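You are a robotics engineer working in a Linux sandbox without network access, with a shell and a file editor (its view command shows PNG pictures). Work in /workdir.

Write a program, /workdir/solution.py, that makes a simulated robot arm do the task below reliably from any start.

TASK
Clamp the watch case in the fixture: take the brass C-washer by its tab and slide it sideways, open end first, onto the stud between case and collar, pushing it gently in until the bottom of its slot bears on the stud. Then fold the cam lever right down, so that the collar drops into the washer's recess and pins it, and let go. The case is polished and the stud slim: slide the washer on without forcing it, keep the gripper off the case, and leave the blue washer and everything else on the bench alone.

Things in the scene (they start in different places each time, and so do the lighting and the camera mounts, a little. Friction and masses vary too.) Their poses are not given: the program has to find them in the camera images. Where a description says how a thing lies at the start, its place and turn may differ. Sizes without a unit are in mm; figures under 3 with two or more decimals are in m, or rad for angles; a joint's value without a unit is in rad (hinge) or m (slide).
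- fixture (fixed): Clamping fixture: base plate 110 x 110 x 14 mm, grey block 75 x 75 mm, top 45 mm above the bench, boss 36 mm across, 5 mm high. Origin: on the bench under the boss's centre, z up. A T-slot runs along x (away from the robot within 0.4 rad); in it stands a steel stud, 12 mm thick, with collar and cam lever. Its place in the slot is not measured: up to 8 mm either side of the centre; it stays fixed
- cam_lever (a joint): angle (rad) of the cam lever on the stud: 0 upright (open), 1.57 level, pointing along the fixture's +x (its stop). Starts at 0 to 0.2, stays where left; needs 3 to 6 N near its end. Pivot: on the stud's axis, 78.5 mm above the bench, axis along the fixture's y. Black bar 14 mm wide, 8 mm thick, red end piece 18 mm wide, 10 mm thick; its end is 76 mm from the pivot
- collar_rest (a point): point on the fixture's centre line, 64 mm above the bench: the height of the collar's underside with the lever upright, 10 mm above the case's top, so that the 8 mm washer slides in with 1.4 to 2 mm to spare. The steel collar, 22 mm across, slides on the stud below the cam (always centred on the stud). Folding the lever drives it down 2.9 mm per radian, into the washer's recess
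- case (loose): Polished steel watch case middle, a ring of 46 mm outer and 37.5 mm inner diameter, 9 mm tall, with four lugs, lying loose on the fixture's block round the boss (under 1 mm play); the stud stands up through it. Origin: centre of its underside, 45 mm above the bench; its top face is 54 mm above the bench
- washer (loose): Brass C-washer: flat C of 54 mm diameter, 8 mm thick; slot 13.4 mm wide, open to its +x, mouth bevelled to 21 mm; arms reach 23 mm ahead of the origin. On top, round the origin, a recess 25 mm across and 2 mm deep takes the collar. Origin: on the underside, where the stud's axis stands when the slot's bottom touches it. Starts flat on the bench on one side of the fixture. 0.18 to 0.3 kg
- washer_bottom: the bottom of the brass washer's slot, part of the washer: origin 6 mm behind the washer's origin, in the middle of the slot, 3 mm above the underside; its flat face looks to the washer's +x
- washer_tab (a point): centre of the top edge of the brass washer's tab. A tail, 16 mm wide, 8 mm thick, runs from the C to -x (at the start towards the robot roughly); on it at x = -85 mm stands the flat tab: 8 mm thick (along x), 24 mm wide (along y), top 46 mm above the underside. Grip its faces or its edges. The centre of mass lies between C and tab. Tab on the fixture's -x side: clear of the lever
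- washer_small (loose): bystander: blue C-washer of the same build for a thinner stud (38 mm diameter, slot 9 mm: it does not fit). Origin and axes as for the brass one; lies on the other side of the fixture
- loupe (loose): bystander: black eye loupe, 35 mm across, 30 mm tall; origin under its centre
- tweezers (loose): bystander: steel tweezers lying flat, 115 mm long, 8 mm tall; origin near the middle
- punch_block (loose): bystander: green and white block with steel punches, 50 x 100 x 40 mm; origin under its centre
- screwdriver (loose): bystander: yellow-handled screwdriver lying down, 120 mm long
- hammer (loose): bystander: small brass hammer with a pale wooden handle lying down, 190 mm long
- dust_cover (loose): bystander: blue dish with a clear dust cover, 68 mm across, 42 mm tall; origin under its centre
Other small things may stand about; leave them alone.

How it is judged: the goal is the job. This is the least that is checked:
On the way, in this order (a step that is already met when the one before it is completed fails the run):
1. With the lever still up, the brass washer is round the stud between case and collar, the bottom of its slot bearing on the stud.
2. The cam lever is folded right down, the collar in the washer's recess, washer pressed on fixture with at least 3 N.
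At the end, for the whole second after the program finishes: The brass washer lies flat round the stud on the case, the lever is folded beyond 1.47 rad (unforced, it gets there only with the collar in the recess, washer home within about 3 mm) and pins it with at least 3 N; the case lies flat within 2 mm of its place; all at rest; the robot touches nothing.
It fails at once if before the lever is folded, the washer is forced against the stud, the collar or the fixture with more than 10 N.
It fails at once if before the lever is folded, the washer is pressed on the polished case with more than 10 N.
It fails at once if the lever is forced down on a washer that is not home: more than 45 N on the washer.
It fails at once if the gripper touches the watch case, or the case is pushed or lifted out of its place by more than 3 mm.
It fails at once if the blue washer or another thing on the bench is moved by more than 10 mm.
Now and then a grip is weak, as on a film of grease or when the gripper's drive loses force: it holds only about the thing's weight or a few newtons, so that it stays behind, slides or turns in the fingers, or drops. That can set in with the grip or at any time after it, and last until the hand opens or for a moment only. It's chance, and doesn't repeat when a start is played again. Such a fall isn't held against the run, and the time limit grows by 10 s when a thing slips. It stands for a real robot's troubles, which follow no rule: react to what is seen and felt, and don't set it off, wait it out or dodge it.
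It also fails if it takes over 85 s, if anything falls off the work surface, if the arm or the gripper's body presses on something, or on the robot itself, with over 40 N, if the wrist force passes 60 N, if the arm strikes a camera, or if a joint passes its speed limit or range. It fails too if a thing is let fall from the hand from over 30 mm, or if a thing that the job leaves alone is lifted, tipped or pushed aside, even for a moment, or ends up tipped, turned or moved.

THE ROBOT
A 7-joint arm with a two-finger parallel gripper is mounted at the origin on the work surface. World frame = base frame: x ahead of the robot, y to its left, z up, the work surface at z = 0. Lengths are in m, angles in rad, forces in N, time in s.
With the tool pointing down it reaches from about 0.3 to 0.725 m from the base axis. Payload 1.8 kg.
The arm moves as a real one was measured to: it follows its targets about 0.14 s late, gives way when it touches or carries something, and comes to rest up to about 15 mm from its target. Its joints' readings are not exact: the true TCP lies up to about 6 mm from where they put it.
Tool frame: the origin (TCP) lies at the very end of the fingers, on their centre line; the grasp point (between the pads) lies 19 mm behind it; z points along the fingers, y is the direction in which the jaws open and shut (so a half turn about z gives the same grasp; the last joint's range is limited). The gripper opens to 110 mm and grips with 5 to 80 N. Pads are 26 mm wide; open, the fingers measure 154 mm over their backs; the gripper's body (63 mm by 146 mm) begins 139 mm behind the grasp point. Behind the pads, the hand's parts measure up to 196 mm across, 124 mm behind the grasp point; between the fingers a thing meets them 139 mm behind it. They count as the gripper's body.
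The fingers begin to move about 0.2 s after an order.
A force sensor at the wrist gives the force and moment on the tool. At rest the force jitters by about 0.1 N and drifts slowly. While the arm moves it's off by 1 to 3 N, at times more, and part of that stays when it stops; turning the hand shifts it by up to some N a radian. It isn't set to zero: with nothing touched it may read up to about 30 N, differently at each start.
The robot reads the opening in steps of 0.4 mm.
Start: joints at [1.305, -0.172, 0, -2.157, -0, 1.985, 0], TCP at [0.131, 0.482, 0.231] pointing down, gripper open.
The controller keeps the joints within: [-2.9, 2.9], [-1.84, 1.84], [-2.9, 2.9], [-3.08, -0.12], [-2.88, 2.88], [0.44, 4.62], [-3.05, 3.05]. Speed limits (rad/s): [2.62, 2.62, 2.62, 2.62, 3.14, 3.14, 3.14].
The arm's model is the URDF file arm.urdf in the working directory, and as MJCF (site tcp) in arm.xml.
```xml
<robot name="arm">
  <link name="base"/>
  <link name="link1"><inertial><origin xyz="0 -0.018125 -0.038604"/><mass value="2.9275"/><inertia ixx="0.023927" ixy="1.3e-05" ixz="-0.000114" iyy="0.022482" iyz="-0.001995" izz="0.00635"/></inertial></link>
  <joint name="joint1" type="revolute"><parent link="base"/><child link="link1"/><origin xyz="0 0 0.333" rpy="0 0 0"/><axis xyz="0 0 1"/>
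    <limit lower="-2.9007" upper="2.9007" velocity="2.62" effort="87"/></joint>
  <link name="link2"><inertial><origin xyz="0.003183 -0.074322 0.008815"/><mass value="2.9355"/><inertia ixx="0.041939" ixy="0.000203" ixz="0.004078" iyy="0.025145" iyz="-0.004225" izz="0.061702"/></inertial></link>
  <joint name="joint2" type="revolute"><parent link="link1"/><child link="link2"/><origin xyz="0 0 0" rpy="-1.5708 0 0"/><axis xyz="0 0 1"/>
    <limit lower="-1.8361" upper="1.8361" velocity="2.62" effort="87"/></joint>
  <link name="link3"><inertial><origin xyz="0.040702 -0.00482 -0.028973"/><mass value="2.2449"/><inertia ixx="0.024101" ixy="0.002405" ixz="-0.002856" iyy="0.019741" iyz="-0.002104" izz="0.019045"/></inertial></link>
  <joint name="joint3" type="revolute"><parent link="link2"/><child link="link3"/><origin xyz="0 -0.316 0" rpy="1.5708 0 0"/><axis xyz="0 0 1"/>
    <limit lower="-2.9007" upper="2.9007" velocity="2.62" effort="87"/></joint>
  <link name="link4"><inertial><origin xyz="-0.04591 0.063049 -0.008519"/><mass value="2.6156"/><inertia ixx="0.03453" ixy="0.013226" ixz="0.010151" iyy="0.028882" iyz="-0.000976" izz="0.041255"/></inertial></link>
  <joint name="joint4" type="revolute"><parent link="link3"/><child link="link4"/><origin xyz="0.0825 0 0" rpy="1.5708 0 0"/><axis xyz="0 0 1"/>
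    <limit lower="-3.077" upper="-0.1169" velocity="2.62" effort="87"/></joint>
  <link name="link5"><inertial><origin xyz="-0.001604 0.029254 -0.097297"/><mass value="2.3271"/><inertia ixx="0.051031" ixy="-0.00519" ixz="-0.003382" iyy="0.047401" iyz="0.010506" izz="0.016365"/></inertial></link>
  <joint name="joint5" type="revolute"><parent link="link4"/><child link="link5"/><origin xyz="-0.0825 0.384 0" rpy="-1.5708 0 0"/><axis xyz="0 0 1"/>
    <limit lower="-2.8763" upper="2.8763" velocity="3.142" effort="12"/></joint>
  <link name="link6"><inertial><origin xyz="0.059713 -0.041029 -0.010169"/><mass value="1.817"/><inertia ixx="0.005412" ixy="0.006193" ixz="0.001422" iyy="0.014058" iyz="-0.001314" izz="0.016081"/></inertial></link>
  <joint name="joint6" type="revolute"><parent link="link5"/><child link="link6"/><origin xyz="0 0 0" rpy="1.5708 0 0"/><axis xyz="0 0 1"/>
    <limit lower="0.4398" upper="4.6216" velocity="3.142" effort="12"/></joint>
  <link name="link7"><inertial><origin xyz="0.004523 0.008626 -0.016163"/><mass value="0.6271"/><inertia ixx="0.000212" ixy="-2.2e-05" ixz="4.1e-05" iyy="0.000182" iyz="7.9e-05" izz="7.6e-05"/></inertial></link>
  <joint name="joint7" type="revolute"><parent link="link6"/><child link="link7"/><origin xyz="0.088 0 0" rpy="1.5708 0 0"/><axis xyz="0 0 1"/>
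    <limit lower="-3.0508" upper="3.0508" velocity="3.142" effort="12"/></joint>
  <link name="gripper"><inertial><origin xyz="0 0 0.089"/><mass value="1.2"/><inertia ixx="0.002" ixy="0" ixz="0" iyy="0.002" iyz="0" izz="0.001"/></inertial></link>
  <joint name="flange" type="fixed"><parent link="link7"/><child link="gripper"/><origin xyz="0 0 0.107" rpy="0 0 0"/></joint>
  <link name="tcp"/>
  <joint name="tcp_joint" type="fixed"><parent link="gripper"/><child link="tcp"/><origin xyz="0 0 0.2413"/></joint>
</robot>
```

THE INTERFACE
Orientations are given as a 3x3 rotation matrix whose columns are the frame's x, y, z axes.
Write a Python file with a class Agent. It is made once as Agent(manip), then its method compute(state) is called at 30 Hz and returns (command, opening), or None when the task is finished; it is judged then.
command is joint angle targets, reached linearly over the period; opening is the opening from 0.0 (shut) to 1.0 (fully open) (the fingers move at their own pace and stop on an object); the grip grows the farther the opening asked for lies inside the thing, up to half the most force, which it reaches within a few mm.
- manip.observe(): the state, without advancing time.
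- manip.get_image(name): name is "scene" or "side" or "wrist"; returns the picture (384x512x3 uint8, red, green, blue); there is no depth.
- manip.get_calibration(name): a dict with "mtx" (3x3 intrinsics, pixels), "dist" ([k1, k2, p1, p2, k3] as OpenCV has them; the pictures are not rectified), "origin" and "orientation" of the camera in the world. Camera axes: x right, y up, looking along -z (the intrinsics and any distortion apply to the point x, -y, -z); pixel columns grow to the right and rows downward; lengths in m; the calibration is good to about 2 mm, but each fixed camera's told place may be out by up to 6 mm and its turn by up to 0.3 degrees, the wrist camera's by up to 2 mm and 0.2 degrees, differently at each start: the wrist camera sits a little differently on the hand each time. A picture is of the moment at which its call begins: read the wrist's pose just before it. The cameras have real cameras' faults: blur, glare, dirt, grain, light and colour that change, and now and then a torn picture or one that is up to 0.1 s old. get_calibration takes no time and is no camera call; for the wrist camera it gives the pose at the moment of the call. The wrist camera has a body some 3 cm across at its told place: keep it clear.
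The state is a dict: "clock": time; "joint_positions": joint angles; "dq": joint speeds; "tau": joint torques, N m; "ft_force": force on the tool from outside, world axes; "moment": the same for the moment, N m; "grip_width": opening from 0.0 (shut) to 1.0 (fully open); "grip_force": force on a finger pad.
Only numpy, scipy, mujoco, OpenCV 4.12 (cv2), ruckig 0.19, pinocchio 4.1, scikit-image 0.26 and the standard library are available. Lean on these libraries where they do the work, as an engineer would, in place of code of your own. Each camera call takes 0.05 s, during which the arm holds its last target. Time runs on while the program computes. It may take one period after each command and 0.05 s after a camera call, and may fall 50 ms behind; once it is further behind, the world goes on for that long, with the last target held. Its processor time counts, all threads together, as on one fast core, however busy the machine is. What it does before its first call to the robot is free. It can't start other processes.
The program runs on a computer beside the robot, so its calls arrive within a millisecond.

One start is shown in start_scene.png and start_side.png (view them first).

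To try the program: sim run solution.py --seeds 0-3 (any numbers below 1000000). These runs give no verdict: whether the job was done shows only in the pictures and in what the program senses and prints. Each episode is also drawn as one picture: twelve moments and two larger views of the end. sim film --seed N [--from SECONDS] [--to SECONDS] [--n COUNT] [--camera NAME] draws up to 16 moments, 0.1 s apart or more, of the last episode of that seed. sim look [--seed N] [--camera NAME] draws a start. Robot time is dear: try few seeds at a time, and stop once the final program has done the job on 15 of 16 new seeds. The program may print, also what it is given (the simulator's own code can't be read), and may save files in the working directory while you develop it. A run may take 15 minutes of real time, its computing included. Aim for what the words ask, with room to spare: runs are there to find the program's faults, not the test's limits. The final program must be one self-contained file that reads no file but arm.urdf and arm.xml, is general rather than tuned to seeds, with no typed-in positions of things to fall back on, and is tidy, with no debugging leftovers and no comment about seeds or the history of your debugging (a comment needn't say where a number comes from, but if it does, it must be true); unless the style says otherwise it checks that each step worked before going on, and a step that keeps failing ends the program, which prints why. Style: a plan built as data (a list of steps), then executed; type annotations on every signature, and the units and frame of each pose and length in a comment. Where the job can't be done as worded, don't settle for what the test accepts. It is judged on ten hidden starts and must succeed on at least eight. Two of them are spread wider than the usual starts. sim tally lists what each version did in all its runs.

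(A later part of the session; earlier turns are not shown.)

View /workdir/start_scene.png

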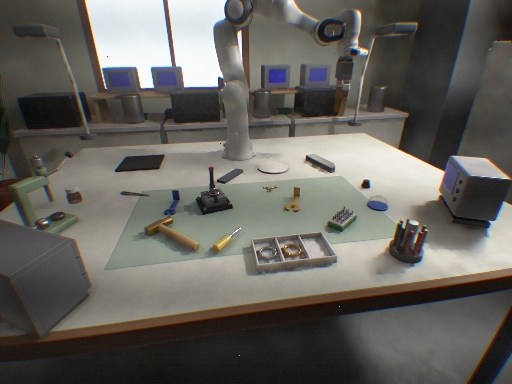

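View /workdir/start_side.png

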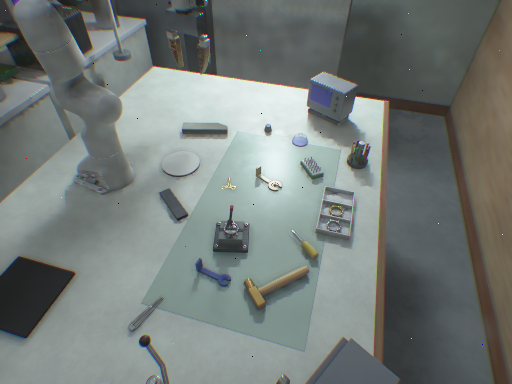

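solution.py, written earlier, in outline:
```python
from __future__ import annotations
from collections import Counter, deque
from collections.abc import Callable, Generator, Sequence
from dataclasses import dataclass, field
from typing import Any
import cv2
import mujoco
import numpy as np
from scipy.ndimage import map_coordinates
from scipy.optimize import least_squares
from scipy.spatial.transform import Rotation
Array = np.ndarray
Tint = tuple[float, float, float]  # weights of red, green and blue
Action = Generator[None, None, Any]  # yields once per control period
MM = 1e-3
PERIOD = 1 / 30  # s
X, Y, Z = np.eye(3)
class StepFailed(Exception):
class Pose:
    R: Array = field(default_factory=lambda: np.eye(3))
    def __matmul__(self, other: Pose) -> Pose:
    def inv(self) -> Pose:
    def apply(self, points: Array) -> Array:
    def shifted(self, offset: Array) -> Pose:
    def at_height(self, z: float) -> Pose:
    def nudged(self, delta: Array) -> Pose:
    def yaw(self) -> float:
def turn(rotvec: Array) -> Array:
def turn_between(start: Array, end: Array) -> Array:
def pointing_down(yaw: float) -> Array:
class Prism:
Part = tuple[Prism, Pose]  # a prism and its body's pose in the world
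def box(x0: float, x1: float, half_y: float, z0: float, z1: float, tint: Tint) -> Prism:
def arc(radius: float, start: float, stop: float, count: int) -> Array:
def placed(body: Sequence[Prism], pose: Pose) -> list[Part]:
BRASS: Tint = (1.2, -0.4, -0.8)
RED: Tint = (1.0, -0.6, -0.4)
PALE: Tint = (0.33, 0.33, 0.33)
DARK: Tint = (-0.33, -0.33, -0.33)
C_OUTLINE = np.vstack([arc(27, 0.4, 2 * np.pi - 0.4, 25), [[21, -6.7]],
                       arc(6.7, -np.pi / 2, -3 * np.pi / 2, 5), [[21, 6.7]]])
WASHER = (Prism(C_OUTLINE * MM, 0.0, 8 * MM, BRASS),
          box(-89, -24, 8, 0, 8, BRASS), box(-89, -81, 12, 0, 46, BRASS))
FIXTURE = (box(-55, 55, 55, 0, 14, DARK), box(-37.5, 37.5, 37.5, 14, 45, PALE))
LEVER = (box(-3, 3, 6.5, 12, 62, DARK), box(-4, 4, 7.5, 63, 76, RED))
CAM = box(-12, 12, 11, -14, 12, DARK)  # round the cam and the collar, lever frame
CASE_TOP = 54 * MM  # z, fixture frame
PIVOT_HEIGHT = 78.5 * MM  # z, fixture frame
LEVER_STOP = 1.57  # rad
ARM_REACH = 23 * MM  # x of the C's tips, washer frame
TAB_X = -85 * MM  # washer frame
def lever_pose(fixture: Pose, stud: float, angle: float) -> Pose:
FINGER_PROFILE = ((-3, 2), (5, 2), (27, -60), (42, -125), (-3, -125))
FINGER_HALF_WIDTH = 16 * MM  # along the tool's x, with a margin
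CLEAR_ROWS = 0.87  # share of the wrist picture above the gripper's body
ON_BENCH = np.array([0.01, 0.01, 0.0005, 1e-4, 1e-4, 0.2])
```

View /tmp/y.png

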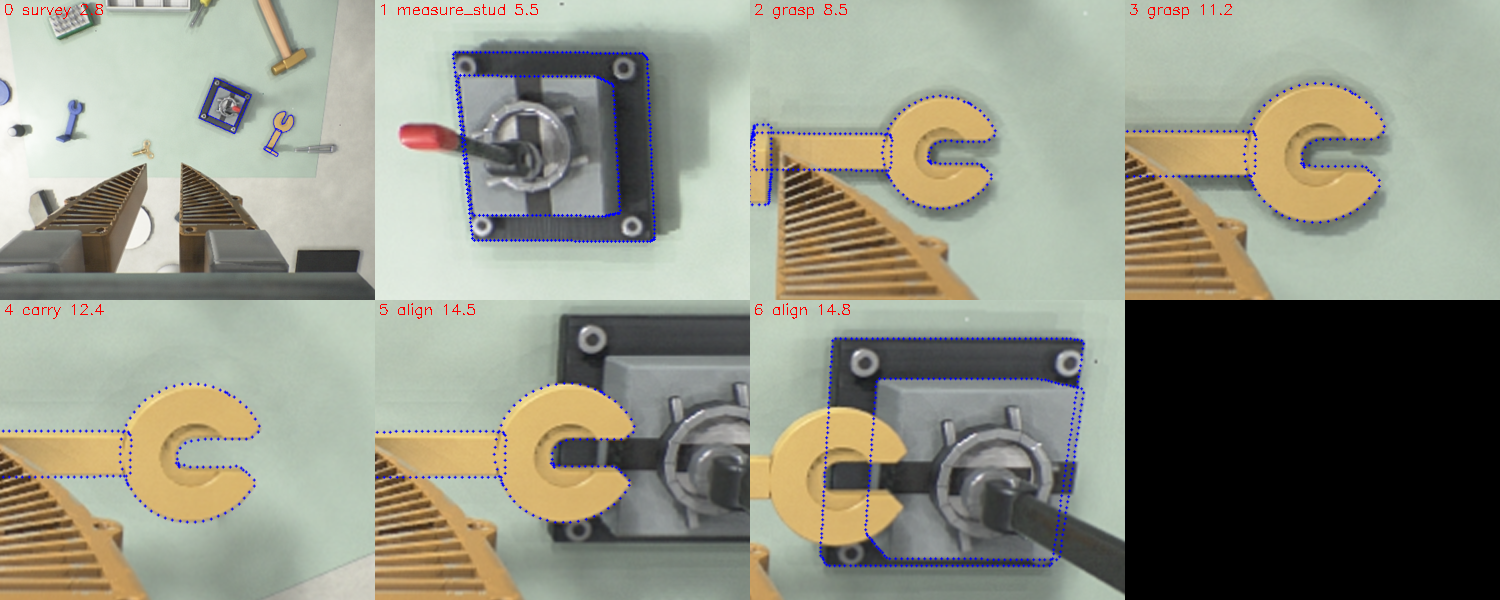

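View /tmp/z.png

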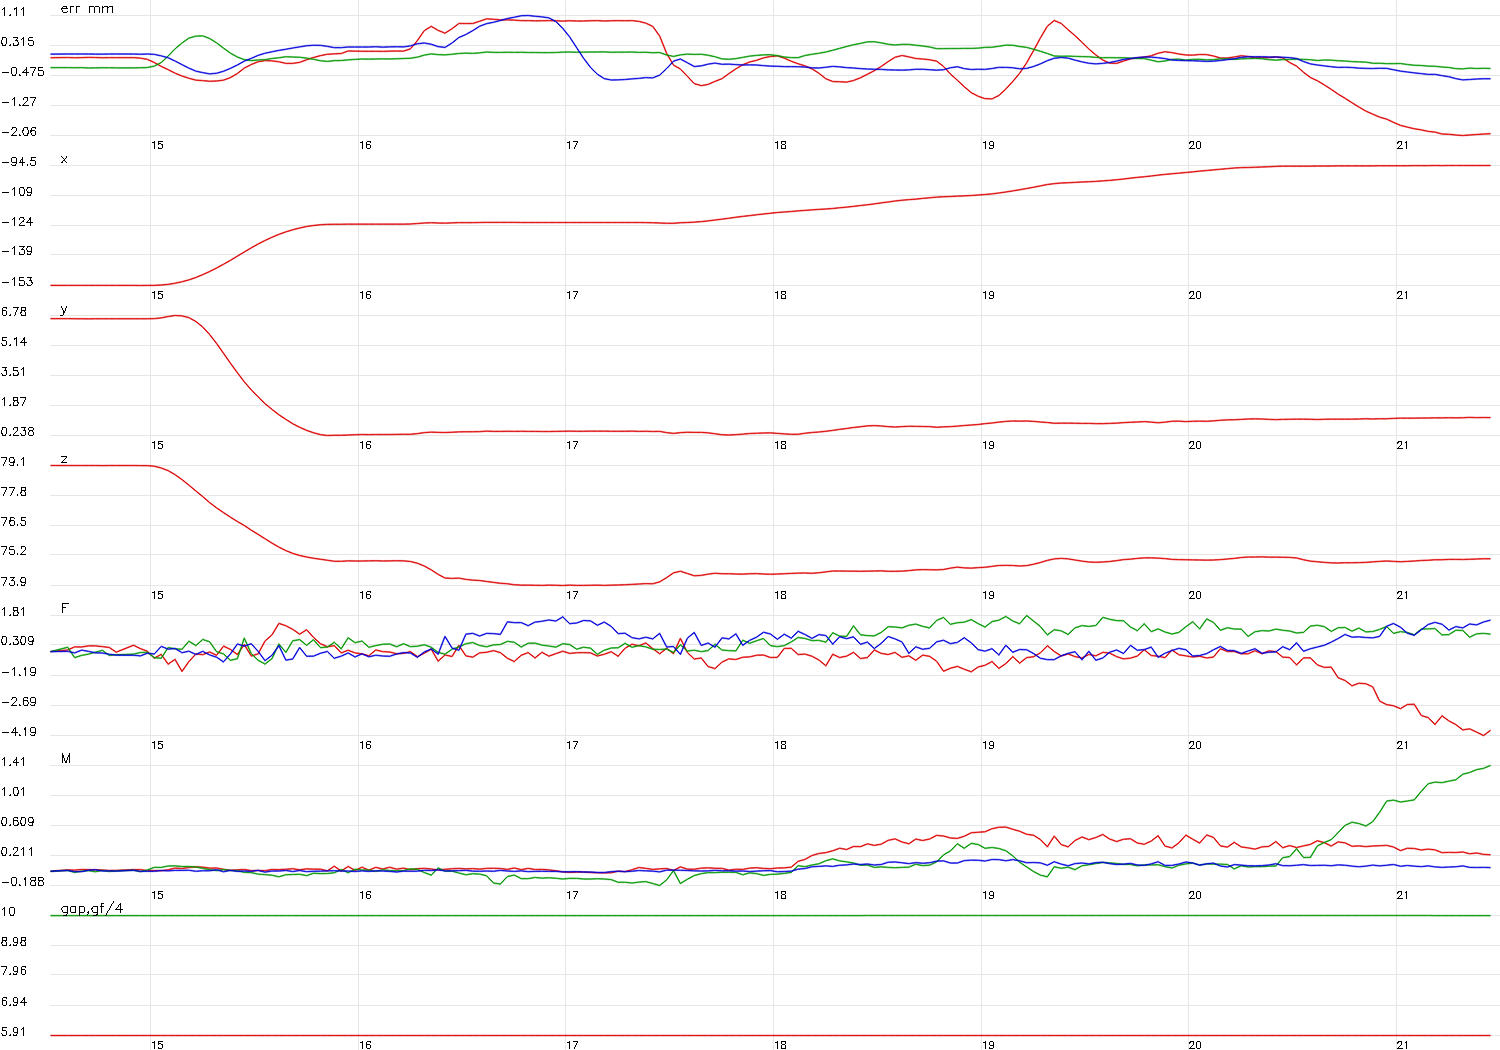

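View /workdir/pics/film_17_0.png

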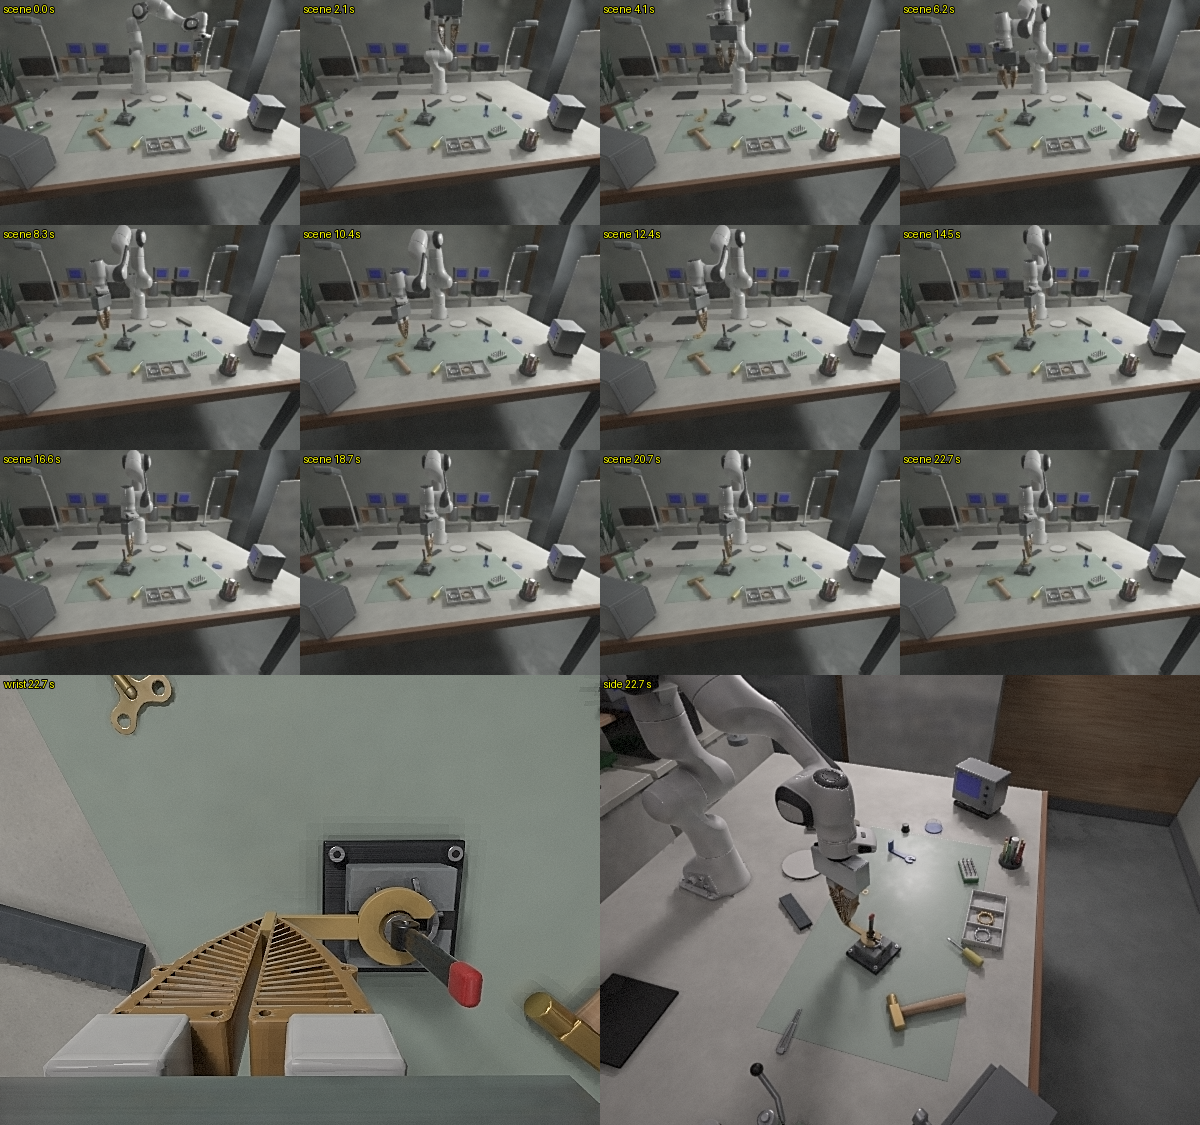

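```bash
cd /workdir; cat > dev/lev.py <<'E'
import sys; sys.path.insert(0,'.')
import pickle
from solution import *
out=[]
for sd in sys.argv[1:]:
    L=pickle.load(open(f'data/s{sd}.pkl','rb'))
    i=[k for k,p in enumerate(L['pics']) if p['step']=='measure_stud'][-1]; p=L['pics'][i]
    v=View(p['img'],p['cal'],Pose(*p['tcp']),p['gap']); F=[Pose(f[2],f[3]) for f in L['fits'] if f[0]==i][0]
    s,a,c=fit_lever(v,F,np.arange(-9,9.1,.5)*MM,np.arange(-.03,.3,.007)); print(sd,s,a,c)
    S=7; im=cv2.resize(v.image[...,::-1].astype(np.uint8),None,fx=S,fy=S,interpolation=cv2.INTER_CUBIC)
    for b in LEVER:
        for u in silhouette(v,b,lever_pose(F,s,a))[1]: cv2.circle(im,tuple(np.int32((u+.5)*S)),1,(255,255,0),-1)
    for u in v.project(F.apply(np.c_[arc(.011,0,6.28,30)+[s,0],np.full(30,.066)])): cv2.circle(im,tuple(np.int32((u+.5)*S)),1,(0,255,0),-1)
    out.append(cv2.getRectSubPix(im,(750,380),tuple(map(float,v.project(F.apply(Z*.11))*S))))
if len(out)%2: out.append(out[0]*0)
cv2.imwrite('/tmp/y.png',np.vstack([np.hstack(out[i:i+2]) for i in range(0,len(out),2)]))
E
python dev/lev.py 0; sim film --seed 0 --from 21.4 --to 21.5 --n 1 --camera wrist
```

View /tmp/y.png

```bash
cd /workdir; python -c "
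import cv2
a=cv2.imread('pics/film_17_0.png')[850:1000,310:500]; cv2.imwrite('/tmp/z.png',cv2.resize(a,None,fx=6,fy=6,interpolation=cv2.INTER_CUBIC))"
```

View /tmp/z.png

```text
0 -0.0045000000000000005 0.05399999999999999 43.82393130008131
picture: /workdir/pics/part_0_0.png
```

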